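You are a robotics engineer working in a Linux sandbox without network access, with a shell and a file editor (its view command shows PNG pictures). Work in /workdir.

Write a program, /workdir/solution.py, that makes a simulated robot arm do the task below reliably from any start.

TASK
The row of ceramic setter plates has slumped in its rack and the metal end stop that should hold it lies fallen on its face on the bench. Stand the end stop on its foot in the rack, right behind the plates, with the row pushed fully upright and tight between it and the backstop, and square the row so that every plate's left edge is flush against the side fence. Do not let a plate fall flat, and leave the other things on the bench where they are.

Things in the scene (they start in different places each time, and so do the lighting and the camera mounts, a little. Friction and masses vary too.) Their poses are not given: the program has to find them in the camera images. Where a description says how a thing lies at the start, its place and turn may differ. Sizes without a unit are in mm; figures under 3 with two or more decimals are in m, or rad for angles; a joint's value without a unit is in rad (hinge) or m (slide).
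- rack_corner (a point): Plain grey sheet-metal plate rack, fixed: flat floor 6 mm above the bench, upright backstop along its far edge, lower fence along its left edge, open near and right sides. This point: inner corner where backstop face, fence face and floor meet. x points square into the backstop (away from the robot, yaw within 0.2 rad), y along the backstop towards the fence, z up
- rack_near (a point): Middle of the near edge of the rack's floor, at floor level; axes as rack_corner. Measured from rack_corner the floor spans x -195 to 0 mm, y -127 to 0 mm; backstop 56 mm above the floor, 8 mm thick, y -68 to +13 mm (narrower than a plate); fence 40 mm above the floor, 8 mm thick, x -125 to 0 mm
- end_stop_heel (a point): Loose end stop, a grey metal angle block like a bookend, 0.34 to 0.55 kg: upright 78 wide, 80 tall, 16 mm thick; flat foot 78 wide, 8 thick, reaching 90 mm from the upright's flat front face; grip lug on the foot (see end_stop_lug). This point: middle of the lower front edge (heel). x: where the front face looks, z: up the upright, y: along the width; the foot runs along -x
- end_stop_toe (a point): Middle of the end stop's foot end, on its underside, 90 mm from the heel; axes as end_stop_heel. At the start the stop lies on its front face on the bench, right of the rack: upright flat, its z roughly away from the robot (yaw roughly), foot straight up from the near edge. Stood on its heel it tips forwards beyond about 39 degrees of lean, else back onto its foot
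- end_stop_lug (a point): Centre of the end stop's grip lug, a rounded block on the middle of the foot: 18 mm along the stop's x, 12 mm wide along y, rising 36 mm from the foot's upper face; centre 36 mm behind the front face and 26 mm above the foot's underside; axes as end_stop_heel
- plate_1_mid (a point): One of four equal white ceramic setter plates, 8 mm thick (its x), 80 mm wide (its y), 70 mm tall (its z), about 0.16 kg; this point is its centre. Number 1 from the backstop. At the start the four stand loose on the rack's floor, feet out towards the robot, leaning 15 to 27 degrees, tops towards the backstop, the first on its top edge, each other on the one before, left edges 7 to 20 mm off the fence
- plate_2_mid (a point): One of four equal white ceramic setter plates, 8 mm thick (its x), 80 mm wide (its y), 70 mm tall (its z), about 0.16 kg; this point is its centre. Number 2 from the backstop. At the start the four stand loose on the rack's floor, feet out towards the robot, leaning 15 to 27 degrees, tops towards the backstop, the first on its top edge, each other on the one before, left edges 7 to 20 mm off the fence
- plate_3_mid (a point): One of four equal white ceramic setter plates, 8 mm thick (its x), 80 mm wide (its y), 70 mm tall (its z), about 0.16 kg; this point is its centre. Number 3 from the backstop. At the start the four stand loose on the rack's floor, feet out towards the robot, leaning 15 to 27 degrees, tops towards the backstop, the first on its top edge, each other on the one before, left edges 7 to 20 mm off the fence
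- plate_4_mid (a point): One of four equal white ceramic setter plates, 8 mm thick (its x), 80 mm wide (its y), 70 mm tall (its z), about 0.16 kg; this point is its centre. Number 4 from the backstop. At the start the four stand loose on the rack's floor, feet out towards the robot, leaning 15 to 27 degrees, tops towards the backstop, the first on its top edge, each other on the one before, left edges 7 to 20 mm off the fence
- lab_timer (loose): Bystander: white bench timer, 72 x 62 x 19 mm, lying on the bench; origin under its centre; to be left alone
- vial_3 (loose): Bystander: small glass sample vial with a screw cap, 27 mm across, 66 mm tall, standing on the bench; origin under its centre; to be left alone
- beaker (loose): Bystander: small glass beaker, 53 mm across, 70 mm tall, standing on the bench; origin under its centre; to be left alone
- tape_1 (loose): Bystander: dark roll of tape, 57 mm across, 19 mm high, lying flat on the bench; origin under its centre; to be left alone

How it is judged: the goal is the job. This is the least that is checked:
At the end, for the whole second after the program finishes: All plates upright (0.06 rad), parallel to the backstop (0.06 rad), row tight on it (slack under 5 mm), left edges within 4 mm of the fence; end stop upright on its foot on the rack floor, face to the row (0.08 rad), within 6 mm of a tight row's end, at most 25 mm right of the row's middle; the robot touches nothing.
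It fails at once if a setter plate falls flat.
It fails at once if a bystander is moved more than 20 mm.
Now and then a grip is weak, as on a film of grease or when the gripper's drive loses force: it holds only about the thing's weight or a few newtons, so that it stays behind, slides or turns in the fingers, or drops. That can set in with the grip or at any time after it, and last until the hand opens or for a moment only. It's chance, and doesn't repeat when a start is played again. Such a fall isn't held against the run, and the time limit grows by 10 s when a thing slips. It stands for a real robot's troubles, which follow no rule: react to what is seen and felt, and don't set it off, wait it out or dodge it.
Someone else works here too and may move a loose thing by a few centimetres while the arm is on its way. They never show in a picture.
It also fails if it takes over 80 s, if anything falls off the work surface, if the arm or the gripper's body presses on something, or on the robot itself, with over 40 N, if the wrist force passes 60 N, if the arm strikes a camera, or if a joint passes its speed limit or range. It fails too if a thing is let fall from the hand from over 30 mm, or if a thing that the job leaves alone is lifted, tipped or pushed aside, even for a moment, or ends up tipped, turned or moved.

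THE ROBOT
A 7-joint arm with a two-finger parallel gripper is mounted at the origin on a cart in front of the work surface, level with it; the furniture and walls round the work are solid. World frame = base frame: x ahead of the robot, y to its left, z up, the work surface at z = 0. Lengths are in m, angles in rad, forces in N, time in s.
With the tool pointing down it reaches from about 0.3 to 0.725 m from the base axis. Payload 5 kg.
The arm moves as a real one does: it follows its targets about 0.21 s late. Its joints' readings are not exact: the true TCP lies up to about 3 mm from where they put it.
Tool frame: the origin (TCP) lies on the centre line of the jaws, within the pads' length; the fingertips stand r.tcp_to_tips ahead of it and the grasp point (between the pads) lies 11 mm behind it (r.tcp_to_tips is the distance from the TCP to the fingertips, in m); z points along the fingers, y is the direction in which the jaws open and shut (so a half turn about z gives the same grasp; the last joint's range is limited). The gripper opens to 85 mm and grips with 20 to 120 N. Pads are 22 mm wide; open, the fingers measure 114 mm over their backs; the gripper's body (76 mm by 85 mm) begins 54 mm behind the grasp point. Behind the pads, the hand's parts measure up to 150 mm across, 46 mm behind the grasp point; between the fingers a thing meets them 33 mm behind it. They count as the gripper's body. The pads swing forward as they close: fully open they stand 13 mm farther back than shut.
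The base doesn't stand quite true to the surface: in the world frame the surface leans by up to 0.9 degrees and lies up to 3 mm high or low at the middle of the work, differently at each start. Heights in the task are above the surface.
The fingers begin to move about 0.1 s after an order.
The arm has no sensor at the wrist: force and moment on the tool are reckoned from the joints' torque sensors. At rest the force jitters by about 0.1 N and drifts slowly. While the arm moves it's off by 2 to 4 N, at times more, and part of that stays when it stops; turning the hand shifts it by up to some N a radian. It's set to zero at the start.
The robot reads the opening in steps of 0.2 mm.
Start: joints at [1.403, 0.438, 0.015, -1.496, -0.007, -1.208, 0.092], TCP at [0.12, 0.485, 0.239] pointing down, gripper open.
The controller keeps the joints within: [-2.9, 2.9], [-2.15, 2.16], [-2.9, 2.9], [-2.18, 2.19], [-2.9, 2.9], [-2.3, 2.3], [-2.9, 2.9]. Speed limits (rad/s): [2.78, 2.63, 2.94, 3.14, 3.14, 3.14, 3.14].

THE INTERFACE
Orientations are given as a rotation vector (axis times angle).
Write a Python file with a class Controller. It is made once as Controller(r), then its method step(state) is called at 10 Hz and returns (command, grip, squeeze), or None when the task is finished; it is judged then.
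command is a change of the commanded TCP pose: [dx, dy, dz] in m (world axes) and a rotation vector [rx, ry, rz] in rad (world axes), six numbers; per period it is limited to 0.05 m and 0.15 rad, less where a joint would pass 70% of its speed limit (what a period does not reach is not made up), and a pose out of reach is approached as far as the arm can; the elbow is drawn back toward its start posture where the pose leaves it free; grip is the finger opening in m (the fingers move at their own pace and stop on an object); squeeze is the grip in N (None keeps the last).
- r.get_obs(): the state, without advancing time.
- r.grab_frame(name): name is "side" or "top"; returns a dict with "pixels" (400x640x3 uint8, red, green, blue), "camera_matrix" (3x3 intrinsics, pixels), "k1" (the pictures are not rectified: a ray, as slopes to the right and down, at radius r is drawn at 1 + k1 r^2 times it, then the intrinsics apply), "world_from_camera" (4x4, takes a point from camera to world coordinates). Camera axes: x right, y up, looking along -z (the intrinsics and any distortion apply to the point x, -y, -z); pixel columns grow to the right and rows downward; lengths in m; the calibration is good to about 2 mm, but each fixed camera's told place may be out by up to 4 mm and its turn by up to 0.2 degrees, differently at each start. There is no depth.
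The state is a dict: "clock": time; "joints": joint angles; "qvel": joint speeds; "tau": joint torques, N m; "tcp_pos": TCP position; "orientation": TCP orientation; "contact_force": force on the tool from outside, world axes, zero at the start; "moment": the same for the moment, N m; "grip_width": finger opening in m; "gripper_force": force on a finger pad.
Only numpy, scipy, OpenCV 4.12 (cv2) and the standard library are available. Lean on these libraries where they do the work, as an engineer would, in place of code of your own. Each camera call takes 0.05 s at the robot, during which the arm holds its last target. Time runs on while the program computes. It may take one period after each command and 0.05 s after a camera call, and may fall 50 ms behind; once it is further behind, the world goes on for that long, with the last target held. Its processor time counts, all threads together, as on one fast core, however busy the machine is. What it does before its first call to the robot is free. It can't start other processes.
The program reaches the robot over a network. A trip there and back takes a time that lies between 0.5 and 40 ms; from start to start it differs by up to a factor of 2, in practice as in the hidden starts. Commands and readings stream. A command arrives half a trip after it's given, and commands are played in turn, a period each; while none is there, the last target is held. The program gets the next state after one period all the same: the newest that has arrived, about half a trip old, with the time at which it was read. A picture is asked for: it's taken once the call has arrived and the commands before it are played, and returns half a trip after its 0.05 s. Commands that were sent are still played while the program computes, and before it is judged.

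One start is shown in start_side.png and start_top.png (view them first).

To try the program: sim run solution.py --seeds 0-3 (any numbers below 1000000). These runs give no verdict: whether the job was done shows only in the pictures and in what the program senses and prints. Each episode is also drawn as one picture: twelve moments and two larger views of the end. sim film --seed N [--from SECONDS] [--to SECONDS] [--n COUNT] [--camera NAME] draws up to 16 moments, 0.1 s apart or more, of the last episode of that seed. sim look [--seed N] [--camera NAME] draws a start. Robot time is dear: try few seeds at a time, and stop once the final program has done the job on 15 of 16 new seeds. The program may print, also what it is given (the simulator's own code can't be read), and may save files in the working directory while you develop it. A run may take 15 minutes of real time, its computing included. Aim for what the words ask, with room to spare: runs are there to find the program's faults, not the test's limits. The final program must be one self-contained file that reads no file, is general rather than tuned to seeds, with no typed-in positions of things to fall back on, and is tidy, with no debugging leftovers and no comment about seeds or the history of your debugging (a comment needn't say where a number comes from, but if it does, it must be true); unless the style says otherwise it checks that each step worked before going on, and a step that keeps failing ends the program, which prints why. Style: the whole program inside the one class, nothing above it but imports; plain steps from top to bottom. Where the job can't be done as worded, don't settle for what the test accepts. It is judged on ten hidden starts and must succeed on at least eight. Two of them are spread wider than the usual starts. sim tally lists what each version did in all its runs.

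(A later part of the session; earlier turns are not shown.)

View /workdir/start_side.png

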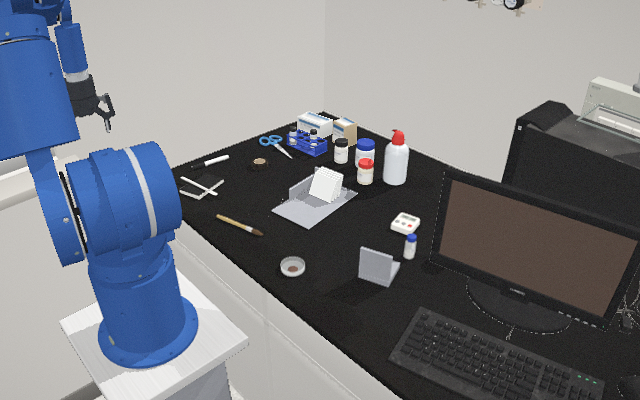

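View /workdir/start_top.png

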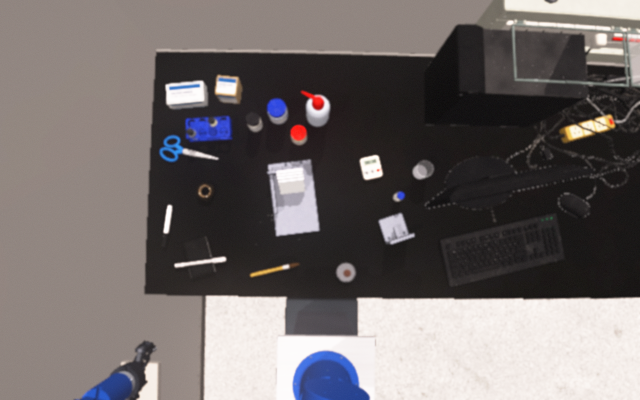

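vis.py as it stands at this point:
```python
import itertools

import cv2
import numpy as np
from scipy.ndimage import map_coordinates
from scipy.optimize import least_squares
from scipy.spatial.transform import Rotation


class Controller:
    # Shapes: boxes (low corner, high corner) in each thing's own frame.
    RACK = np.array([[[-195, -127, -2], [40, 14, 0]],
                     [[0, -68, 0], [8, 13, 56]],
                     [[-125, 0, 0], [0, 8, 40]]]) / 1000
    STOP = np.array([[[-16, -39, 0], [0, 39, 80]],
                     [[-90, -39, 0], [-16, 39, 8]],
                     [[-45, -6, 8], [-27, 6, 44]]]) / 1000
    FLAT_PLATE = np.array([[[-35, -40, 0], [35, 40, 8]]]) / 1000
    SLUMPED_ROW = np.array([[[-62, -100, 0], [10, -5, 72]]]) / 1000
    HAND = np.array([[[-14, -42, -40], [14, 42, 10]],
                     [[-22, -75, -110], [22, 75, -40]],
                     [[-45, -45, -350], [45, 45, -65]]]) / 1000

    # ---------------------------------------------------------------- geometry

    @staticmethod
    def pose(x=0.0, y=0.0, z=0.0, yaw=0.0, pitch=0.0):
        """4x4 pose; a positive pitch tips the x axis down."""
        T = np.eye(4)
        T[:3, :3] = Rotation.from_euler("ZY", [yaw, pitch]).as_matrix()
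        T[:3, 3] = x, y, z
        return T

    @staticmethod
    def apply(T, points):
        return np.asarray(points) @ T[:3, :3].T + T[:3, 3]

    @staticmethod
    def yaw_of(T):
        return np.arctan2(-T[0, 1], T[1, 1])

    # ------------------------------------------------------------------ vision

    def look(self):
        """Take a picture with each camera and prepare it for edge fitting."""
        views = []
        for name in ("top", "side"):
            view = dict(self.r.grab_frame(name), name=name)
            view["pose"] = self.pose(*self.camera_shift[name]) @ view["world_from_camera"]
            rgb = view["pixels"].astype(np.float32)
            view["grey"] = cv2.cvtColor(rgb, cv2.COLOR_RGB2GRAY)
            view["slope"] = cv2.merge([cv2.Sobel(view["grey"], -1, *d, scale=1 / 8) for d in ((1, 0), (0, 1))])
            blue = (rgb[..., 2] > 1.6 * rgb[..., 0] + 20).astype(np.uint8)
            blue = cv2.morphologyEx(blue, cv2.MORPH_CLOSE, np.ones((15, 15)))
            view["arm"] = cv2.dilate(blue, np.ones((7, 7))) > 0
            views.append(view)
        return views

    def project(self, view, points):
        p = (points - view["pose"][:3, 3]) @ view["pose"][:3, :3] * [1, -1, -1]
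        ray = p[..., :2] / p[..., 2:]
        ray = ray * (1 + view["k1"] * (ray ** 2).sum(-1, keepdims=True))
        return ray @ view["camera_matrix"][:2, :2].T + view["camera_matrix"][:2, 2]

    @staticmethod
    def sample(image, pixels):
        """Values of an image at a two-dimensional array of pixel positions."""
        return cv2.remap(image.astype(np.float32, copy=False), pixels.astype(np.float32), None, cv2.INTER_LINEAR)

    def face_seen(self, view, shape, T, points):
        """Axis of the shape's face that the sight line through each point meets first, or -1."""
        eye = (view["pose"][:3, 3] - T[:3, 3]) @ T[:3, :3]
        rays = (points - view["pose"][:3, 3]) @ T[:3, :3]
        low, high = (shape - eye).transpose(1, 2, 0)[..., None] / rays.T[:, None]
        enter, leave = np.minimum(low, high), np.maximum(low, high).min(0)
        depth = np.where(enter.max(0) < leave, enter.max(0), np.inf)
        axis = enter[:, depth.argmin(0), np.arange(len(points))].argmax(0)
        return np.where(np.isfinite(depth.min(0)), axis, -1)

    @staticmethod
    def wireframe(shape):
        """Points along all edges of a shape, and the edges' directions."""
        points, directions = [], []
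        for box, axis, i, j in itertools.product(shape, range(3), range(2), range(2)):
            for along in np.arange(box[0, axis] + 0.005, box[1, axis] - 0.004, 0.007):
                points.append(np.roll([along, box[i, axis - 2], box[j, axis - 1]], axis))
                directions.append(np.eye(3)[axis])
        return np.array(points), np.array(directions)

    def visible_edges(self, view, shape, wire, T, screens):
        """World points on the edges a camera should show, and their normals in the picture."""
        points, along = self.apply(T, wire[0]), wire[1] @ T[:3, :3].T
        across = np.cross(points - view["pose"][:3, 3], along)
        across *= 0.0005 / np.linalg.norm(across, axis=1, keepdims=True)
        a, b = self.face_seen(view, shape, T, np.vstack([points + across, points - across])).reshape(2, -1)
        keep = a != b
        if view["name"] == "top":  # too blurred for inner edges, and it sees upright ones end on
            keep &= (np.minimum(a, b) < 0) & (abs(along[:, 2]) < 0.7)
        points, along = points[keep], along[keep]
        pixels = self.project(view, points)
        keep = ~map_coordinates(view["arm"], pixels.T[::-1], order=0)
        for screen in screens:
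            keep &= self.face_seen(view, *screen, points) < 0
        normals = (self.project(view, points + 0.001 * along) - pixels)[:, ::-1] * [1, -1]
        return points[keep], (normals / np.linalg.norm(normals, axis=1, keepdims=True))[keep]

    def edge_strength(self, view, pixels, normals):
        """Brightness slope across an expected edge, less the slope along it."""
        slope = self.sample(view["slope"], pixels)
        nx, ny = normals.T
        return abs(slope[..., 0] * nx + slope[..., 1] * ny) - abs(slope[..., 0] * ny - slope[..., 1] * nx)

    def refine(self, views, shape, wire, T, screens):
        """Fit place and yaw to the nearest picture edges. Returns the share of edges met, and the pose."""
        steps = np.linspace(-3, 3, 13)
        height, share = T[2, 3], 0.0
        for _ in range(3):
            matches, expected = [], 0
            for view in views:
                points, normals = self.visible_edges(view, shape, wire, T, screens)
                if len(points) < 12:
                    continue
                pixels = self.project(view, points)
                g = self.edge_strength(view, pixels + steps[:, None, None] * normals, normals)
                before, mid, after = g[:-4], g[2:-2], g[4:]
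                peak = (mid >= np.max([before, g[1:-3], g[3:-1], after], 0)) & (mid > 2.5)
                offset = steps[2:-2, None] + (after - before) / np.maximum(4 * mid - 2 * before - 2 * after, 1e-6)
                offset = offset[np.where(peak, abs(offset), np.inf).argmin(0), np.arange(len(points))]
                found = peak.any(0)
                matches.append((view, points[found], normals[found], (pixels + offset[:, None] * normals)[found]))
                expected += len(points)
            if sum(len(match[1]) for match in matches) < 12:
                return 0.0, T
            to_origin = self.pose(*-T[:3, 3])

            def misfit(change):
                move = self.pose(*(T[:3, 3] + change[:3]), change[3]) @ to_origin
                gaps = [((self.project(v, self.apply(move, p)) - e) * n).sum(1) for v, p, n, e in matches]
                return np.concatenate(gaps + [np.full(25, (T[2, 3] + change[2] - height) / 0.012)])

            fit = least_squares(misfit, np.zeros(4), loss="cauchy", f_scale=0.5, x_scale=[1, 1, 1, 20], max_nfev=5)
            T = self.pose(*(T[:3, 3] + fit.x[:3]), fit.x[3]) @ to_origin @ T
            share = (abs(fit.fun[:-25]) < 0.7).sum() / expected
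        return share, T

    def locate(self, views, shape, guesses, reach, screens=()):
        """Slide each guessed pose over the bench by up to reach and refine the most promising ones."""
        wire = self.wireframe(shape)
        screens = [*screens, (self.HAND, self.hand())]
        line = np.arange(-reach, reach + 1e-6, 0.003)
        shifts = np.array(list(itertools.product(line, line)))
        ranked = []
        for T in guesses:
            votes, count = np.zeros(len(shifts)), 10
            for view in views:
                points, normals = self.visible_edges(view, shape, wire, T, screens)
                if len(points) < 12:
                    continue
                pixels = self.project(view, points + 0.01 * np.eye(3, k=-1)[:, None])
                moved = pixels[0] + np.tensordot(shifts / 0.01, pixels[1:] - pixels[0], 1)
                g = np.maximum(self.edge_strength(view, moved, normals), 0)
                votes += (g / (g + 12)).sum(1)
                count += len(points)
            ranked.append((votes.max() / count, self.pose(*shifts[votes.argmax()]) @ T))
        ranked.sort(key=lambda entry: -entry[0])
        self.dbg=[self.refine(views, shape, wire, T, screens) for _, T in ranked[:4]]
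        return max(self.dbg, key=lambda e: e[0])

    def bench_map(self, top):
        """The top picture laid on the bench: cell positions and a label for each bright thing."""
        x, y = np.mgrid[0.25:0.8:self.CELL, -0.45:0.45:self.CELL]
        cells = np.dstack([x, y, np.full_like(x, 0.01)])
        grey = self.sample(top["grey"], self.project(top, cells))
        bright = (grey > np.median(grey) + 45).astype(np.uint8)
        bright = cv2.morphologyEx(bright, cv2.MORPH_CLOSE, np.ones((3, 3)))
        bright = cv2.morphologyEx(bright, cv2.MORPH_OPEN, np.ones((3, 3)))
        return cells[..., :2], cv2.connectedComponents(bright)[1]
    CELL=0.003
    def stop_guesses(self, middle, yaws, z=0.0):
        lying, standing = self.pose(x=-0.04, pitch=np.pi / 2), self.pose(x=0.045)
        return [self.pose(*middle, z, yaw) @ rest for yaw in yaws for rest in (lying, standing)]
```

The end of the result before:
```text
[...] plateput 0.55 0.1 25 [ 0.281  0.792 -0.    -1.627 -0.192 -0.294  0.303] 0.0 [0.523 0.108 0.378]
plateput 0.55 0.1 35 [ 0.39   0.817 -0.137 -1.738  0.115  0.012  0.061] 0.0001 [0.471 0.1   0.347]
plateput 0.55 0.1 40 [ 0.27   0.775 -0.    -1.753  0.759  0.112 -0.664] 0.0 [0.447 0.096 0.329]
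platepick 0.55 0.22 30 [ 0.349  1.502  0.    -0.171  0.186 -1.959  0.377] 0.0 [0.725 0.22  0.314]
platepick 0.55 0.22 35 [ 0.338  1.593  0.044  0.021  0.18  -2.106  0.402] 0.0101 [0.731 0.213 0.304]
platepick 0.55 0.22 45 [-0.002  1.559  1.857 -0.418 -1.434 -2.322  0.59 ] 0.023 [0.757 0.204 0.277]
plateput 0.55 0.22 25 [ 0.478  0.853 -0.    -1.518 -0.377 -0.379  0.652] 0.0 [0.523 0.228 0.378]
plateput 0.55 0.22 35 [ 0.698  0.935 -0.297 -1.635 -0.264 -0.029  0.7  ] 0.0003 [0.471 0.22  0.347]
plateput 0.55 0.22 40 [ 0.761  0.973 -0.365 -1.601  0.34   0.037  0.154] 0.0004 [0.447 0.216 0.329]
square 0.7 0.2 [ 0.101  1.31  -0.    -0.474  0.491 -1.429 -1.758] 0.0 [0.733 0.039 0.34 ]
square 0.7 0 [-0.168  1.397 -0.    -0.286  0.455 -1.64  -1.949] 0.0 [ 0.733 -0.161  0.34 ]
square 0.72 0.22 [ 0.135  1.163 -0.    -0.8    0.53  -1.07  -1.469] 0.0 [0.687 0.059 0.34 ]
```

```bash
cd /workdir; cat > ov.py <<'E'
import pickle,glob,cv2,numpy as np,re
from vis import Controller as C
from scipy.optimize import least_squares
np.set_printoptions(precision=2,suppress=True,linewidth=200)
class Rb:
    def __init__(s,fr): s.fr=fr
    def grab_frame(s,n): return s.fr[n][0]
BASE=np.array([[[-195,-127,-.3],[40,14,0]]])/1000
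ims=[];Dd=[];fence=[];topv=[]
for f in sorted(glob.glob('d/s*.pkl'),key=lambda f:int(re.findall(r'\d+',f)[0])):
    o,fr=pickle.load(open(f,'rb'));c=C();c.r=Rb(fr);c.camera_shift={n:np.zeros(3) for n in fr}
    c.hand=lambda:c.pose(.12,.485,.239,0,np.pi)
    V=c.look();cells,lab=c.bench_map(V[0])
    blobs=[cells[lab==i] for i in range(1,lab.max()+1)]
    g=[c.pose(*b.mean(0),.006,y)@c.pose(.078,.057) for b in blobs if .02<len(b)*9e-6<.06 for y in np.arange(-.36,.37,.04)]
    s,T=c.locate(V[:1],c.RACK,g,.021)
    s2,T2=c.locate(V[1:],BASE,[T],.021,[(c.SLUMPED_ROW,T),(c.RACK[1:],T)])
    s3,T3=c.locate(V[1:],c.RACK[1:],[T2],.009,[(c.SLUMPED_ROW,T2)])
    Dd.append(np.r_[s2,s3,(T2-T)[:3,3]*1000,(np.linalg.inv(T2)@T3)[:3,3]*1000])
    x,y=np.mgrid[.12:-.22:-.0005,.1:-.15:-.0005]
    P=np.dstack([x,y,0*x])
    fence.append(c.sample(V[1]['pixels'],c.project(V[1],c.apply(T2,P))));topv.append(c.sample(V[0]['pixels'],c.project(V[0],c.apply(T,P))))
    if len(ims)<4:
        v=V[1];p,n=c.visible_edges(v,c.RACK,c.wireframe(c.RACK),T2,[]);u=c.project(v,p);o=(u.mean(0)-[58,42]).astype(int)
        a=cv2.resize(v['pixels'][o[1]:o[1]+80,o[0]:o[0]+120],None,fx=8,fy=8,interpolation=cv2.INTER_NEAREST)
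        for q in (u-o+.5)*8: cv2.circle(a,tuple(q.astype(int).tolist()),2,(255,0,0),-1)
        ims.append(a)
print(np.array(Dd),np.median(Dd,0),np.std(Dd,0))
cv2.imwrite('z.png',np.vstack([np.hstack(ims[:2]),np.hstack(ims[2:])])[...,::-1])
E
python3 ov.py
```

View /workdir/z.png

```text
[[  0.77   0.58 -18.9  -16.32  -1.92  -2.06  -5.04   0.22]
 [  0.99   0.87   1.47 -12.94  -0.64   1.57   0.27  -0.14]
 [  0.87   0.59 -14.64 -12.59  -0.86   2.66 -10.66  -0.05]
 [  1.     0.84 -11.23  -7.94   0.1    2.31  -1.25  -0.08]
 [  0.78   0.85  -6.7  -12.95  -2.59  -0.65  -2.38  -0.02]
 [  0.99   0.8   -3.93  -3.57   1.1   -0.12   2.63  -0.1 ]
 [  0.95   0.87  -4.76  -7.11  -0.82   0.34  -0.08  -0.14]
 [  0.88   0.69 -15.85 -11.67  -1.11   1.75  -0.18  -0.2 ]
 [  0.81   0.95  -8.8  -18.76  -2.49  -0.39  -1.51   0.15]
 [  0.91   0.92 -16.49  -7.57  -1.15   1.71  -1.07  -0.14]
 [  1.     0.39  -1.84   0.14  -0.25   2.02   6.4    0.  ]
 [  0.99   0.59   0.72  -1.33   1.2    3.12  -5.35  -0.09]
 [  0.85   0.49 -20.22 -15.26  -2.41   2.64   3.32   0.  ]
 [  0.99   0.83  -8.17  -8.17  -0.47  -2.49   1.2   -0.12]
 [  0.94   0.85  -6.24  -6.06  -0.05   3.27  -0.22  -0.13]
 [  0.89   0.45  -7.76 -12.94  -0.91   1.8    6.46   0.  ]
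 [  0.91   0.44  -3.75   1.26   0.58   4.41   6.97  -0.02]
 [  0.85   0.84 -10.24 -19.41  -0.69   2.75  -1.43  -0.18]
 [  0.96   0.87  -4.29  -8.27  -0.6    2.04  -0.78   0.02]
 [  0.82   0.32 -15.45 -19.73  -2.96   2.8    3.19   0.  ]
 [  0.96   0.74  -9.13 -13.16  -0.01   1.91  -0.56  -0.01]
 [  0.99   0.84  -3.92  -9.    -0.6   -0.11  -4.52   0.12]
 [  0.83   0.92 -11.59 -20.72  -2.61   2.19  -2.42  -0.16]
 [  0.93   0.85  -9.34  -7.09  -0.25   3.09  -2.47  -0.12]
 [  0.99   0.89   0.33  -4.67   1.86   2.25   3.39  -0.05]
 [  1.     0.67  -4.06  -2.53  -0.29  -2.99   0.26   0.  ]
 [  1.     0.73  -0.24  -2.66  -0.04  -6.4   -0.01   0.22]] [ 0.94  0.83 -7.76 -8.27 -0.6   1.91 -0.22 -0.05] [0.07 0.18 5.97 6.14 1.19 2.33 3.78 0.11]
```

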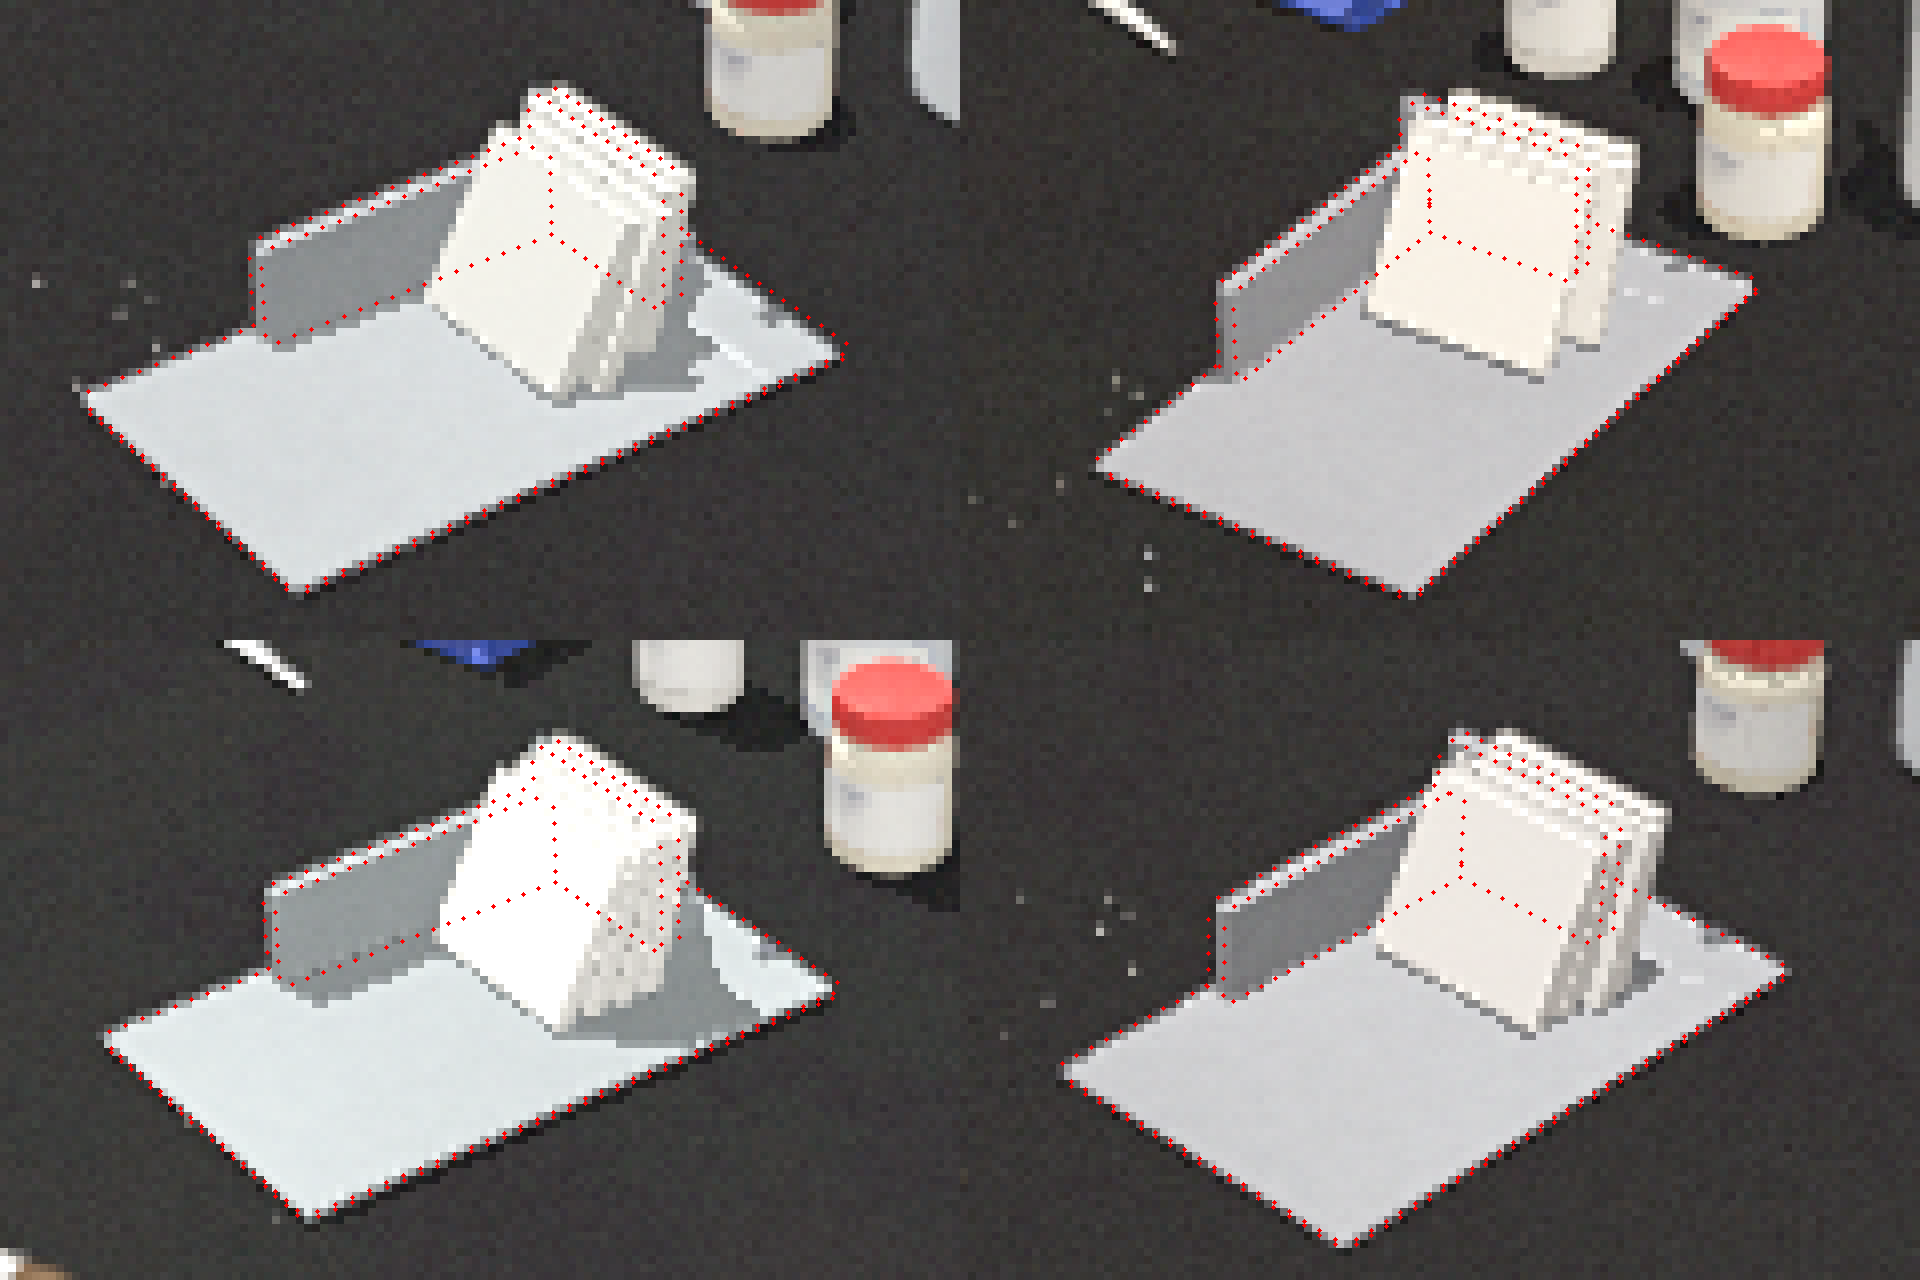

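```bash
cd /workdir; cat > head.txt <<'E'
import itertools

import cv2
import numpy as np
from scipy.ndimage import distance_transform_edt, map_coordinates
from scipy.optimize import least_squares
from scipy.spatial.transform import Rotation


class Controller:
    """Stands the end stop behind the setter plates, pushes the row upright and squares it.

    Things are found by fitting their edges to the pictures; the last millimetres are found by
    touch. The job is a generator (see run) that yields one command per period. Poses are 4x4
    matrices. The hand's frame lies between the shut fingertips: z up the tool, y along the jaws.
    """

    class Setback(Exception):
        """A step did not work."""

    # Shapes: boxes (low corner, high corner) in each thing's own frame.
    RACK = np.array([[[-195, -127, -1], [40, 14, 0]],
                     [[0, -68, 0], [8, 13, 56]],
                     [[-125, 0, 0], [0, 8, 40]]]) / 1000
    SLUMPED_ROW = np.array([[[-62, -100, 0], [10, -5, 72]]]) / 1000
    TIGHT_ROW = np.array([[[-32, -80, 0], [0, 0, 70]]]) / 1000
    FLAT_PLATE = np.array([[[-35, -40, 0], [35, 40, 8]]]) / 1000
    STOP = np.array([[[-16, -39, 0], [0, 39, 80]],
                     [[-90, -39, 0], [-16, 39, 8]],
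                     [[-45, -6, 8], [-27, 6, 44]]]) / 1000
    HAND = np.array([[[-14, -42, -3], [14, 42, 45]],
                     [[-22, -75, 45], [22, 75, 120]],
                     [[-45, -45, 70], [45, 45, 360]]]) / 1000

    PERIOD = 0.1
    CELL = 0.003                    # grid of the bench map
    SHOULDER = np.array([0, 0, 0.331])
    WRIST = np.array([0, 0, 0.359])  # in the hand's frame
    REACH = 0.74                    # shoulder to wrist, with the elbow still bent
    LUG_OPENING = 0.045
    LUG_TILT = np.radians(8)        # leans the hand away from the wall beside the lug
    PUSH_TILT = np.radians(27)      # lets the fingertips lead when they push
    RELEASE_LEAN = np.radians(18)   # from here the stop settles back onto its foot
    PLATE_LEAN = np.radians(21)

    def __init__(self, r):
        self.r = r
        self.state = r.get_obs()
        self.tcp_in_hand = self.pose(z=r.tcp_to_tips) @ np.diag([1.0, -1, -1, 1])
        self.target = self.hand()
        self.opening, self.squeeze = 0.085, 100
        self.held_width = None
        self.forces = []
        self.camera_shift = {"top": np.zeros(3), "side": np.zeros(3)}
        x, y = np.mgrid[0.25:0.82:self.CELL, -0.45:0.45:self.CELL]
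        self.cells = np.dstack([x, y, np.full_like(x, 0.01)])
        self.clutter = np.zeros(x.shape, bool)
        self.rack = self.stop = None
        self.bench = 0.0
        self.job = self.run()

    def step(self, state):
        self.state = state
        self.forces.append(state["contact_force"])
        return next(self.job, None)

    # ----------------------------------------------------------------- the job

    def run(self):
        try:
            yield from self.attempt(3, self.survey)
            yield from self.attempt(3, self.raise_flat_plate)
            yield from self.attempt(5, self.install_stop)
            yield from self.attempt(3, self.finish_row)
            print("Done: the row is upright, tight and square, with the end stop behind it.")
        except self.Setback as reason:
            print(f"Giving up: {reason}.")

    def attempt(self, tries, action):
        """Do a step; after a setback let go, rise clear and try it again."""
        for remaining in reversed(range(tries)):
            try:
                return (yield from action())
            except self.Setback as reason:
                print(f"{self.state['clock']:.1f} s, {action.__name__}: {reason}.")
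                yield from self.back_out()
                if not remaining:
                    raise

    def back_out(self):
        """Set down what is still held, and lift the hand above the work."""
        width, self.held_width = self.held_width, None
        yield from self.wait(3)
        if width and self.state["grip_width"] > width / 2:
            yield from self.feel([0, 0, -1], self.hand()[2, 3] - self.bench, speed=0.025)
        if width:
            yield from self.set_jaws(min(width + 0.033, 0.085))
        here = self.hand()
        clear = here @ self.pose(z=max(0.12 - here[2, 3], 0))
        yield from self.move(clear, guarded=False)
        yield from self.move(self.pose(*clear[:2, 3], max(clear[2, 3], 0.13), self.yaw_of(here)))
        yield from self.settle()

    def survey(self):
        """Find the rack, bring the two cameras into agreement on it, and find the end stop."""
        yield from self.wait(1)
        top, side = self.look()
        guesses = [self.pose(*middle, 0.006, yaw) @ self.pose(0.078, 0.057)
                   for middle in self.blobs(top, 0.02, 0.06) for yaw in np.arange(-0.4, 0.41, 0.04)]
        share, seen = self.locate([top], self.RACK, guesses, 0.03)
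        if share < 0.6:
            raise self.Setback("the top camera does not show the rack")
        rack = self.pose(*seen[:2, 3], 0.006, self.yaw_of(seen))
        share, seen = self.locate([side], self.RACK, [rack], 0.033, [(self.SLUMPED_ROW, rack)])
        if share < 0.5:
            raise self.Setback("the side camera does not show the rack")

        # The side camera says nothing about depth; left and right, the two cameras count alike.
        sight = self.unit(rack[:3, 3] - side["pose"][:3, 3])
        across = self.unit(np.cross(sight, [0, 0, 1]))
        gap = seen[:3, 3] - rack[:3, 3]
        gap -= sight * (gap @ sight)
        half = across * (gap @ across) / 2
        self.camera_shift["top"] += half
        self.camera_shift["side"] += half - gap
        self.rack = self.pose(*half) @ rack
        self.search_bench_for_stop()

    def install_stop(self):
        """Bring the end stop, however it rests, into the rack and push the row upright with it."""
        yield from self.hover_over_stop()
        if self.is_lying(self.stop):
            yield from self.stand_stop_up()
            yield from self.hover_over_stop()
            if self.is_lying(self.stop):
                raise self.Setback("the end stop still lies on its face")
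        held = yield from self.grip_standing_stop()
        yield from self.set_stop_in_rack(held)
        yield from self.push_row_upright(held)

    def finish_row(self):
        yield from self.square_row()
        yield from self.tighten_row()
        self.inspect_row()

    # ------------------------------------------------------------ the end stop

    @staticmethod
    def is_lying(stop):
        return stop[2, 2] < 0.5

    def footprint(self, stop):
        """Level frame under the middle of the resting stop."""
        middle = self.apply(stop, [0, 0, 0.04] if self.is_lying(stop) else [-0.045, 0, 0])
        return self.pose(*middle, self.yaw_of(stop))

    def lug_grip(self, stop):
        if self.is_lying(stop):
            return stop @ self.pose(-0.0205, 0, 0.032, pitch=self.LUG_TILT - np.pi / 2)
        return stop @ self.pose(-0.038, 0, 0.017, pitch=-self.LUG_TILT)

    def above_lug(self):
        return self.lug_grip(self.stop) @ self.pose(z=0.095)

    def hover_over_stop(self):
        """Go above the lug and look again, until the stop is where it was expected."""
        self.opening = self.LUG_OPENING
        for _ in range(4):
            hover = self.above_lug()
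            yield from self.move(hover)
            self.find_stop_again()
            if np.linalg.norm(self.above_lug()[:3, 3] - hover[:3, 3]) < 0.015:
                return (yield from self.move(self.above_lug()))
        raise self.Setback("the end stop does not stay put")

    def stand_stop_up(self):
        """Take the lying stop to a free spot, roll it onto its heel and let it down on its foot."""
        grip = self.lug_grip(self.stop)
        yield from self.move(grip @ self.pose(z=0.005), speed=0.12)
        touched = yield from self.touch([0, 0, -1], 0.026, "the back of the lying stop")
        surface = self.fingertip(touched)[2] - 0.016
        if abs(surface - self.stop[2, 3]) > 0.013:
            raise self.Setback("the fingers did not get down beside the lug")
        self.stop[2, 3] = surface
        self.bench = surface - 0.006 * self.on_rack(self.footprint(self.stop)[:3, 3])
        yield from self.move(self.lug_grip(self.stop))
        yield from self.grasp(0.012)
        held = np.linalg.inv(self.target) @ self.stop

        spot = self.free_spot()
        yield from self.carry(held, spot, 0.012)
        yield from self.move(spot @ self.pose(0.045, 0, 0.013, pitch=self.RELEASE_LEAN), held, turn=0.7)
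        yield from self.touch([0, 0, -1], 0.03, "the bench under the stop's heel")

        # The upright leans on the fingertips and follows them as they draw back.
        yield from self.set_jaws(0.03)
        yield from self.move(self.pose(*(-0.016 * spot[:3, 0])) @ self.target, speed=0.035)
        yield from self.move(self.pose(*(spot[:3, :3] @ [-0.015, 0, 0.05])) @ self.target)
        self.stop = spot @ self.pose(0.045)

    def grip_standing_stop(self):
        yield from self.move(self.lug_grip(self.stop), speed=0.11)
        yield from self.settle(0.003)
        yield from self.grasp(0.012)
        return np.linalg.inv(self.target) @ self.stop

    def set_stop_in_rack(self, held):
        """Put the stop on the rack's floor behind the plates, and find the fence with it."""
        yield from self.carry(held, self.rack @ self.pose(-0.14, -0.078), 0.014)
        yield from self.move(self.rack @ self.pose(-0.084, -0.052, 0.011), held)
        touched = yield from self.touch([0, 0, -1], 0.028, "the rack's floor")
        self.stop = touched @ held
        share, _ = self.locate(self.look(), self.STOP, [self.stop], 0.012)
        if share < 0.4:
            raise self.Setback("the end stop has turned in the fingers")
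        self.shift_rack(2, self.in_rack(self.stop)[2])
        yield from self.move(self.pose(z=0.0018) @ touched)

        touched = yield from self.touch(self.rack[:3, 1], 0.03, "the fence")
        self.shift_rack(1, self.in_rack(touched @ held @ self.pose(-0.02))[1] + 0.039)

    def push_row_upright(self, held):
        """Slide the stop along the fence, just off the floor, until the row is solid."""
        yield from self.move(self.rack @ self.pose(-0.08, -0.0405, 0.0018), held)
        yield from self.move(self.rack @ self.pose(-0.045, -0.0405, 0.0018), held, speed=0.025)
        touched = yield from self.touch(self.rack[:3, 0], 0.03, "the row", force=14)
        self.stop = touched @ held
        excess = self.in_rack(self.stop)[0] + 0.032
        if abs(excess) > 0.012:
            raise self.Setback("the row is not as long as four upright plates")
        self.shift_rack(0, excess / 2)  # the hold on the lug is as uncertain as the pictures
        yield from self.move(self.pose(z=-0.0015) @ self.target)
        yield from self.set_jaws(0.03)
        yield from self.move(self.target @ self.pose(z=0.05))

    # ----------------------------------------------------------------- the row

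    def pushing(self, x, y, z, yaw, roll=0.0):
        """Hand pose that puts the fingertips' leading edge at a point of the rack."""
        lean = self.pose(pitch=roll) @ self.pose(yaw=yaw, pitch=-self.PUSH_TILT)
        return self.rack @ self.pose(x, y, z) @ lean @ self.pose(*-self.fingertip(np.eye(4)))

    def square_row(self):
        """Push the plates' right edges, two at a time, until their left edges meet the fence."""
        def beside(x, y, z=0.026):
            return self.pushing(x, y, z, np.pi / 2, roll=-0.15)

        yield from self.move(beside(-0.07, -0.118, 0.085))
        self.opening = 0.003
        for x in (-0.025, -0.007):
            yield from self.move(beside(x, -0.114))
            yield from self.move(beside(x, -0.085), speed=0.035)
            touched = yield from self.touch(self.rack[:3, 1], 0.014, "the plates' edges", force=12)
            gap = -0.08 - self.in_rack(self.pose(*self.fingertip(touched)))[1]
            yield from self.move(beside(x, -0.114))
            if abs(gap) > 0.003:
                raise self.Setback("the plates did not come flush with the fence")
        yield from self.move(beside(-0.07, -0.118, 0.085))

    def tighten_row(self):
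        """Press the stop home with a fingertip either side of its lug, and withdraw."""
        self.opening = 0.04
        yield from self.move(self.pushing(-0.066, -0.04, 0.07, 0))
        yield from self.move(self.pushing(-0.06, -0.04, 0.028, 0))
        touched = yield from self.touch(self.rack[:3, 0], 0.028, "the end stop's back", force=14)
        excess = self.in_rack(self.pose(*self.fingertip(touched)))[0] + 0.048
        yield from self.move(self.pose(*(-0.008 * self.rack[:3, 0])) @ self.target)
        yield from self.move(self.pushing(-0.08, -0.04, 0.15, 0))
        if abs(excess) > 0.01:
            raise self.Setback("the end stop is not at the end of a tight row")
        self.shift_rack(0, excess)

    def inspect_row(self):
        views = self.look()
        share, stop = self.locate(views, self.STOP, [self.rack @ self.pose(-0.032, -0.04)], 0.003)
        if share < 0.4:
            raise self.Setback("the end stop is not seen standing behind the row")
        share, _ = self.locate(views, self.TIGHT_ROW, [self.rack], 0.003, [(self.STOP, stop)])
        if share < 0.4:
            raise self.Setback("the row is not seen standing square")

    # --------------------------------------------------- a plate that lies flat

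    def find_flat_plate(self):
        """Pose of a plate lying on the rack's floor, or None."""
        guesses = [self.rack @ self.pose(x, -0.06, 0, yaw)
                   for x in (-0.11, -0.16) for yaw in np.arange(-0.3, 0.31, 0.1)]
        share, plate = self.locate(self.look(), self.FLAT_PLATE, guesses, 0.024)
        return plate if share > 0.52 else None

    def raise_flat_plate(self):
        """If a plate lies flat in front of the row, lean it against the others."""
        plate = self.find_flat_plate()
        if plate is None:
            return
        plate = yield from self.drag_plate_clear(plate)
        plate = yield from self.align_plate(plate)
        yield from self.lean_plate_on_row(plate)
        if self.find_flat_plate() is not None:
            raise self.Setback("a plate still lies flat")

    def drag_plate_clear(self, plate):
        """Press on the plate and slide it away from the row and the fence, to make room for the hand."""
        self.opening = 0.02
        yield from self.move(plate @ self.pose(-0.008, 0, 0.1, np.pi / 2))
        yield from self.move(plate @ self.pose(-0.008, 0, 0.02, np.pi / 2))
        touched = yield from self.touch([0, 0, -1], 0.028, "the flat plate")
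        self.shift_rack(2, self.in_rack(self.pose(*self.fingertip(touched)))[2] - 0.008)
        way = (self.apply(self.rack, [-0.176, -0.084, 0]) - plate[:3, 3]) * [1, 1, 0]
        for part in np.diff(self.ease(18), prepend=0):
            pressure = self.forces[-1][2] - self.free_force[2]
            yield self.command(self.pose(*way[:2] * part, np.clip((pressure - 12) * 3e-5, -4e-4, 1e-3)) @ self.target)
        yield from self.wait(2)
        yield from self.move(self.pose(z=0.045) @ self.target, guarded=False)
        yield from self.wait(1)
        expected = self.pose(*(plate[:2, 3] + way[:2]), self.rack[2, 3], self.yaw_of(plate))
        guesses = [expected @ self.pose(yaw=yaw) for yaw in (-0.1, 0, 0.1)]
        share, plate = self.locate(self.look(), self.FLAT_PLATE, guesses, 0.012)
        if share < 0.5:
            raise self.Setback("the flat plate did not slide along")
        return plate

    def align_plate(self, plate):
        """Nudge the plate's right edge, which fixes it finely enough for jaws only 5 mm wider."""
        x, y, _ = self.in_rack(plate)
        aligned = self.rack @ self.pose(x, y + 0.009)
        self.opening = 0.03
        yield from self.move(aligned @ self.pose(0, -0.072, 0.03, np.pi / 2))
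        yield from self.move(aligned @ self.pose(0, -0.072, 0.002, np.pi / 2))
        yield from self.move(aligned @ self.pose(0, -0.051, 0.0015, np.pi / 2), speed=0.025)
        yield from self.settle()
        aligned = self.rack @ self.pose(x, self.in_rack(self.hand())[1] + 0.051)
        yield from self.move(aligned @ self.pose(0, -0.06, 0.025, np.pi / 2))
        return aligned

    def lean_plate_on_row(self, plate):
        """Grip the plate across its width, lift its far edge and set it against the row."""
        self.opening = 0.085
        for tilt in np.radians(np.arange(45, 24, -1)):
            grip = plate @ self.pose(0.014, 0, 0.002, pitch=tilt) @ self.pose(*-self.fingertip(np.eye(4)))
            if np.linalg.norm(self.apply(grip, self.WRIST) - self.SHOULDER) < self.REACH:
                break
        yield from self.move(self.pose(z=0.03) @ grip, turn=0.8)
        yield from self.move(self.pose(z=0.011) @ grip)
        yield from self.settle()
        touched = yield from self.touch([0, 0, -1], 0.022, "the floor beside the flat plate")
        if self.fingertip(touched)[2] > plate[2, 3] + 0.005:
            raise self.Setback("a finger landed on the flat plate")
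        yield from self.move(self.pose(z=0.0025) @ touched)
        yield from self.wait(2)
        yield from self.grasp(0.08)
        held = np.linalg.inv(self.target) @ plate

        # The plate is steered by the lower edge of its back, on which it will stand.
        held = held @ self.pose(-0.035)
        foot = -0.056 * np.tan(self.PLATE_LEAN) - 0.024 / np.cos(self.PLATE_LEAN)
        leaning = self.pose(pitch=self.PLATE_LEAN - np.pi / 2)
        yield from self.move(self.pose(z=0.012) @ self.target)
        yield from self.move(self.rack @ self.pose(foot - 0.025, -0.058, 0.012) @ leaning, held, turn=0.55)
        yield from self.settle(0.002)
        touched = yield from self.touch([0, 0, -1], 0.026, "the floor under the plate")
        height = self.in_rack(touched @ held)[2] + 0.0015
        yield from self.move(self.pose(z=0.0015) @ touched)
        yield from self.move(self.rack @ self.pose(foot - 0.01, -0.058, height) @ leaning, held, speed=0.04)
        yield from self.feel(self.rack[:3, 0], 0.016, force=7)
        yield from self.move(self.pose(z=-0.001) @ self.target)
        yield from self.set_jaws(0.085)
        yield from self.move(self.target @ self.pose(z=0.04), speed=0.07)
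        yield from self.move(self.rack @ self.pose(-0.09, -0.07, 0.14))

    # --------------------------------------------------------- room on the bench

    def in_rack(self, T):
        return (np.linalg.inv(self.rack) @ T)[:3, 3]

    def shift_rack(self, axis, amount):
        """Correct the rack's place along one of its axes by what was felt; the cameras follow."""
        shift = self.rack[:3, axis] * amount
        self.rack = self.pose(*shift) @ self.rack
        for name in self.camera_shift:
            self.camera_shift[name] += shift

    def on_rack(self, points, boxes=RACK[:1]):
        """Whether points lie over boxes of the rack; by default over its base."""
        p = self.apply(np.linalg.inv(self.rack), points)[..., None, :2]
        return ((p > boxes[:, 0, :2]) & (p < boxes[:, 1, :2])).all(-1).any(-1)

    def clearance(self, blocked, points):
        """Distance from each point to the nearest blocked cell of the bench map."""
        index = np.moveaxis((points - self.cells[0, 0, :2]) / self.CELL, -1, 0)
        return map_coordinates(distance_transform_edt(~blocked) * self.CELL, index, order=1)

    def free_spot(self):
        """A footprint near the stop with room to stand it up.

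        It faces across the arm: only sideways can the hand be laid over far enough.
        """
        here = self.footprint(self.stop)[:2, 3]
        radius, bearing = np.mgrid[0.46:0.56:0.01, -0.5:0.1:0.02].reshape(2, -1)
        spots = radius[:, None] * np.c_[np.cos(bearing), np.sin(bearing)]
        yaw = bearing + np.radians(78)
        under_hand = spots - np.linspace(0, 0.12, 4)[:, None, None] * np.c_[np.cos(yaw), np.sin(yaw)]
        room = self.clearance(self.clutter | self.on_rack(self.cells), under_hand).min(0)
        best = np.argmax(np.minimum(room, 0.105) - 0.1 * np.linalg.norm(spots - here, axis=1))
        if room[best] < 0.062:
            raise self.Setback("there is no room on the bench to stand the end stop up")
        return self.pose(*spots[best], self.bench, yaw[best])

    def carry(self, held, goal, height):
        """Carry the stop to a height above a footprint: low and round the clutter, or else over it."""
        start = self.footprint(self.target @ held)
        middle = np.linalg.inv(self.target) @ start
        a, b = start[:2, 3], goal[:2, 3]
        bends = np.mgrid[-0.2:0.21:0.02, -0.08:0.09:0.02].reshape(2, -1).T
        t = np.linspace(0, 1, 30)[:, None, None]
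        blocked = self.clutter | self.on_rack(self.cells, np.vstack([self.RACK[1:], self.SLUMPED_ROW]))
        room = self.clearance(blocked, a + t * (b - a) + 4 * t * (1 - t) * bends)
        best = np.argmax(room.min(0) + np.minimum(room, 0.1).mean(0) - 0.05 * np.linalg.norm(bends, axis=1))
        low = room[:, best].min() > 0.066
        travel = height if low else 0.09
        try:
            yield from self.move(self.pose(z=max(goal[2, 3] - start[2, 3], 0) + travel) @ start, middle)
            yield from self.move(self.pose(z=travel) @ goal, middle, speed=0.18, bend=bends[best] * low)
            yield from self.move(self.pose(z=height) @ goal, middle, speed=0.12)
        finally:
            self.stop = self.hand() @ held

    # ------------------------------------------------------------------ motion

    def hand(self):
        tcp = self.pose(*self.state["tcp_pos"])
        tcp[:3, :3] = Rotation.from_rotvec(self.state["orientation"]).as_matrix()
        return tcp @ np.linalg.inv(self.tcp_in_hand)

    def fingertip(self, hand):
        """Middle of the fingertips' front edge; the pads draw back as the jaws open."""
        return self.apply(hand, [0.011, 0, 0.013 * (self.opening / 0.085) ** 2.3])

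    def command(self, hand):
        """One period's command, which takes the hand's target to a new pose."""
        if self.held_width and self.state["grip_width"] < self.held_width - 0.004:
            raise self.Setback("the load slipped from the fingers")
        shift, turn = self.difference(self.target @ self.tcp_in_hand, hand @ self.tcp_in_hand)
        self.target = hand
        return np.r_[shift, turn], self.opening, self.squeeze

    def wait(self, periods):
        for _ in range(periods):
            yield self.command(self.target)

    @staticmethod
    def ease(periods):
        return (1 - np.cos(np.pi * np.arange(1, periods + 1) / max(periods, 1))) / 2

    def move(self, goal, held=np.eye(4), speed=0.28, turn=0.9, bend=(0, 0), guarded=True):
        """Move the hand, or a frame held in it, smoothly to a pose; bend bows the path sideways."""
        start = self.target @ held
        shift, rotation = self.difference(start, goal)
        length = np.linalg.norm(shift) + np.linalg.norm(bend)
        duration = max(length / speed, 2.2 * np.sqrt(length), np.linalg.norm(rotation) / turn)
        for t in self.ease(int(np.ceil(duration / self.PERIOD - 0.01))):
            if guarded and np.linalg.norm(self.forces[-1] - np.median(self.forces[-30:], 0)) > 25:
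                yield self.command(self.hand())
                raise self.Setback("the hand met something on its way")
            T = self.pose(*(start[:3, 3] + t * shift + 4 * t * (1 - t) * np.r_[bend, 0]))
            T[:3, :3] = Rotation.from_rotvec(t * rotation).as_matrix() @ start[:3, :3]
            yield self.command(T @ np.linalg.inv(held))

    def settle(self, tolerance=0.001):
        """Wait for the arm to reach its target, and make up for any motion the controller cut short."""
        goal = self.target
        for _ in range(2):
            for _ in range(10):
                yield self.command(goal)
                shift, rotation = self.difference(self.hand(), goal)
                if np.linalg.norm(shift) < tolerance and np.linalg.norm(rotation) < 0.012:
                    return
            self.target = self.hand()
            yield from self.move(goal, speed=0.05)
        raise self.Setback("the arm does not reach its target")

    def feel(self, direction, distance, force=7, speed=0.012):
        """Creep along a direction until something resists. Returns the hand's pose there, or None."""
        direction = np.array(direction, float)
        yield from self.wait(2)
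        self.free_force = np.median(self.forces[-5:], 0)
        for _ in range(int(distance / (speed * self.PERIOD)) + 1):
            yield self.command(self.pose(*direction * speed * self.PERIOD) @ self.target)
            if (self.free_force - self.forces[-1]) @ direction > force:
                touched = self.hand()
                lead = (self.target[:3, 3] - touched[:3, 3]) @ direction
                yield self.command(self.pose(*-direction * lead) @ self.target)
                return self.target
        return None

    def touch(self, direction, distance, what, force=7):
        touched = yield from self.feel(direction, distance, force)
        if touched is None:
            raise self.Setback(f"no contact with {what}")
        return touched

    def set_jaws(self, opening):
        self.opening, self.held_width = opening, None
        yield from self.wait(2)
        for _ in range(10):
            before = self.state["grip_width"]
            yield from self.wait(1)
            if abs(self.state["grip_width"] - before) < 0.0005:
                return

    def grasp(self, width):
        yield from self.set_jaws(0.0)
        if abs(self.state["grip_width"] - width) > 0.003:
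            yield from self.set_jaws(min(self.state["grip_width"] + 0.02, 0.085))
            raise self.Setback("the jaws did not close on what they should")
        self.held_width = width

    # --------------------------------------------------------- finding the stop

    def resting_poses(self, middles, yaws):
        """The stop on its face and on its foot, over each of some places and at each yaw."""
        rests = self.pose(-0.04, pitch=np.pi / 2), self.pose(0.045)
        return [self.pose(x, y, self.rack[2, 3] if self.on_rack([x, y, 0]) else self.bench, yaw) @ rest
                for x, y in middles for yaw in yaws for rest in rests]

    def accept_stop(self, views, stop):
        """Note the stop's pose, and mark every other bright thing in sight as clutter."""
        self.stop, top = stop, views[0]
        other = self.bright(top) & (self.sample(top["arm"], self.project(top, self.cells)) == 0)
        margin = np.array([[-0.012], [0.012]])
        for shape, T in ((self.STOP, stop), (self.RACK, self.rack), (self.HAND, self.hand())):
            other[other] = self.face_seen(top, shape + margin, T, self.cells[other]) < 0
        self.clutter |= other

    def search_bench_for_stop(self):
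        views = self.look()
        guesses = self.resting_poses(self.blobs(views[0], 0.0045, 0.018), np.arange(-1.8, 1.81, 0.12))
        share, stop = self.locate(views, self.STOP, guesses, 0.024)
        if share < 0.55:
            raise self.Setback("the end stop is nowhere to be seen")
        self.accept_stop(views, stop)

    def find_stop_again(self):
        """Look for the stop where it should be, and then farther round that place."""
        views = self.look()
        last = self.footprint(self.stop)
        for reach, swing, needed in ((0.015, 0.24, 0.7), (0.06, 0.72, 0.6), (0.1, 1.56, 0.45)):
            yaws = self.yaw_of(last) + np.arange(-swing, swing + 0.01, 0.12)
            share, stop = self.locate(views, self.STOP, self.resting_poses([last[:2, 3]], yaws), reach)
            if share > needed:
                return self.accept_stop(views, stop)
        raise self.Setback("the end stop is lost from sight")

E
python3 - <<'E'
v=open('vis.py').read()
a=v.index('    # ---------------------------------------------------------------- geometry');b=v.index('    # ------------------------------------------------------------------ vision');e=v.index('    def bench_map')
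geo=v[a:b];vis=v[b:e]
vis=vis.replace("""        self.dbg=[self.refine(views, shape, wire, T, screens) for _, T in ranked[:4]]
        return max(self.dbg, key=lambda e: e[0])
""","""        fits = [self.refine(views, shape, wire, T, screens) for _, T in ranked[:4]]
        return max(fits, key=lambda fit: fit[0], default=(0.0, None))
""")
vis+='''    def bright(self, top):
        """Cells of the bench map where the top camera shows something lighter than the bench."""
        grey = self.sample(top["grey"], self.project(top, self.cells))
        mask = (grey > np.median(grey) + 45).astype(np.uint8)
        mask = cv2.morphologyEx(mask, cv2.MORPH_CLOSE, np.ones((3, 3)))
        return cv2.morphologyEx(mask, cv2.MORPH_OPEN, np.ones((5, 5))) > 0

    def blobs(self, top, least, most):
        """Middles of the bright patches whose area lies in a range."""
        _, _, stats, middles = cv2.connectedComponentsWithStats(self.bright(top).astype(np.uint8))
        area = stats[:, cv2.CC_STAT_AREA] * self.CELL ** 2
        return self.cells[0, 0, :2] + middles[(least < area) & (area < most), ::-1] * self.CELL

'''
geo+='''    @staticmethod
    def unit(vector):
        return vector / np.linalg.norm(vector)

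    @staticmethod
    def difference(a, b):
        """Shift and rotation vector from one pose to another, in world axes."""
        return b[:3, 3] - a[:3, 3], Rotation.from_matrix(b[:3, :3] @ a[:3, :3].T).as_rotvec()
'''
open('solution.py','w').write(open('head.txt').read()+vis+geo)
E
cat > wrap.txt <<'E'

import pickle,sys
np.set_printoptions(precision=1,suppress=True,linewidth=200)
Base=Controller
class Controller(Base):
    def __init__(s,r):
        s.log=[];s.frames=[];s.fits=[];super().__init__(r)
    def P(s,*a): print('%5.1f'%s.state['clock'],*a)
    def where(s):
        g=s.job;n=[]
        while g is not None and hasattr(g,'gi_code'): n.append(g.gi_code.co_name);g=g.gi_yieldfrom
        return '/'.join(n[2:])
    def step(s,st):
        c=super().step(st);s.log.append((st,s.hand(),s.target,s.where()))
        if c is None:
            s.look();Q=np.array([l[0]['joints'] for l in s.log])
            tag='%.5f'%s.frames[0][1][0]['world_from_camera'][0,3]
            print(tag,'q4 %.2f..%.2f q6 %.2f..%.2f q7 %.2f..%.2f'%(Q[:,3].min(),Q[:,3].max(),Q[:,5].min(),Q[:,5].max(),Q[:,6].min(),Q[:,6].max()))
            pickle.dump((s.log,s.frames,s.fits,s.rack,s.clutter),open('logs/%s.pkl'%tag,'wb'))
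        return c
    def look(s):
        V=super().look();s.frames.append((s.state['clock'],[{k:v[k] for k in('pixels','camera_matrix','k1','world_from_camera','pose','name')} for v in V],s.hand()));return V
    def locate(s,views,shape,guesses,reach,screens=()):
        sh,T=super().locate(views,shape,guesses,reach,screens)
        n=([k for k in('RACK','STOP','FLAT_PLATE','TIGHT_ROW') if getattr(s,k) is shape]+['?'])[0]
        s.fits.append((len(s.frames)-1,n,sh,T))
        if T is not None and n!='RACK': s.P('  see',n,'%.2f'%sh,T[:3,3]*1000,'yaw %.2f'%s.yaw_of(T),'lying' if T[2,2]<.5 else '','rack',s.in_rack(T)*1000,'%.3f'%(s.yaw_of(T)-s.yaw_of(s.rack)))
        return sh,T
    def feel(s,d,*a,**k):
        p=s.target[:3,3];T=yield from super().feel(d,*a,**k)
        s.P('feel',np.array(d),None if T is None else 'after %.1f'%((T[:3,3]-p)@d*1000),'tip',s.in_rack(s.pose(*s.fingertip(s.target)))*1000,'F',(s.free_force-np.array(s.forces[-6:]))@d)
        return T
    def shift_rack(s,a,m): s.P('shift','xyz'[a],'%.1f'%(m*1000));super().shift_rack(a,m)
E
cat > go.sh <<'E'
#!/bin/bash
cd /workdir; mkdir -p logs; cat solution.py wrap.txt $2 > dev.py; sim run dev.py --seeds $1
E
chmod +x go.sh; ./go.sh 0
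```

```text
seed 0: ran (30.06 s, 1.42 s of it while the program computed)
  peaks (forces smoothed over 0.04 s; joint_speed as a share of its limit): {'wrist_N': 59.03, 'joint_speed': 0.47}
  printed:
      0.1   see STOP 0.78 [ 357.  -224.8   -0.7] yaw -0.22 lying rack [-237.  -376.2   -6.7] -0.019
      0.1   see FLAT_PLATE 0.43 [488.5  42.9   5.2] yaw -0.20  rack [-160.6  -87.9   -0.8] -0.000
      3.7   see STOP 0.66 [ 357.1 -223.9   -0.9] yaw -0.22 lying rack [-237.1 -375.3   -6.9] -0.024
      3.7   see STOP 0.66 [ 357.1 -223.9   -0.9] yaw -0.22 lying rack [-237.1 -375.3   -6.9] -0.024
      6.4 feel [ 0  0 -1] after 10.9 tip [-193.1 -376.4    9.1] F [-0.1 -0.  -1.  -0.4 13.6 45.6]
    6.5 s, install_stop: the hand met something on its way.
      8.7   see STOP 0.65 [ 357.9 -223.3   -1.7] yaw -0.22 lying rack [-236.5 -374.6   -7.7] -0.025
      8.7   see STOP 0.65 [ 357.9 -223.3   -1.7] yaw -0.22 lying rack [-236.5 -374.6   -7.7] -0.025
     11.3 feel [ 0  0 -1] after 10.0 tip [-192.5 -375.7    9.1] F [ 1.2  0.  -1.  -1.3 17.4 39.9]
    11.4 s, install_stop: the hand met something on its way.
     13.8   see STOP 0.63 [ 357.7 -223.4   -1.6] yaw -0.22 lying rack [-236.6 -374.7   -7.6] -0.026
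     13.8   see STOP 0.63 [ 357.7 -223.4   -1.6] yaw -0.22 lying rack [-236.6 -374.7   -7.6] -0.026
     16.4 feel [ 0  0 -1] after 10.1 tip [-192.6 -375.9    9.2] F [-0.4  0.4  0.2  0.9 18.3 43.6]
    16.5 s, install_stop: the hand met something on its way.
     18.6   see STOP 0.62 [ 357.1 -224.    -1.6] yaw -0.21 lying rack [-237.1 -375.4   -7.6] -0.011
     18.6   see STOP 0.62 [ 357.1 -224.    -1.6] yaw -0.21 lying rack [-237.1 -375.4   -7.6] -0.011
     21.2 feel [ 0  0 -1] after 10.0 tip [-193.1 -375.9    9.3] F [-0.1  0.8 -1.5  0.1 13.5 42.8]
    21.3 s, install_stop: the hand met something on its way.
     23.8   see STOP 0.63 [ 356.1 -224.4   -1.3] yaw -0.19 lying rack [-238.  -376.    -7.3] 0.008
     23.8   see STOP 0.63 [ 356.1 -224.4   -1.3] yaw -0.19 lying rack [-238.  -376.    -7.3] 0.008
     26.4 feel [ 0  0 -1] after 10.1 tip [-194.  -375.6    9.5] F [ 1.3  2.6  0.3  0.   7.8 38.6]
    26.5 s, install_stop: the hand met something on its way.
    Giving up: the hand met something on its way.
    0.48057 q4 -2.02..-1.50 q6 -1.21..-0.79 q7 -0.46..0.11
seed 0 drawn, picture: /workdir/pics/film_29_0.png
1 run
```

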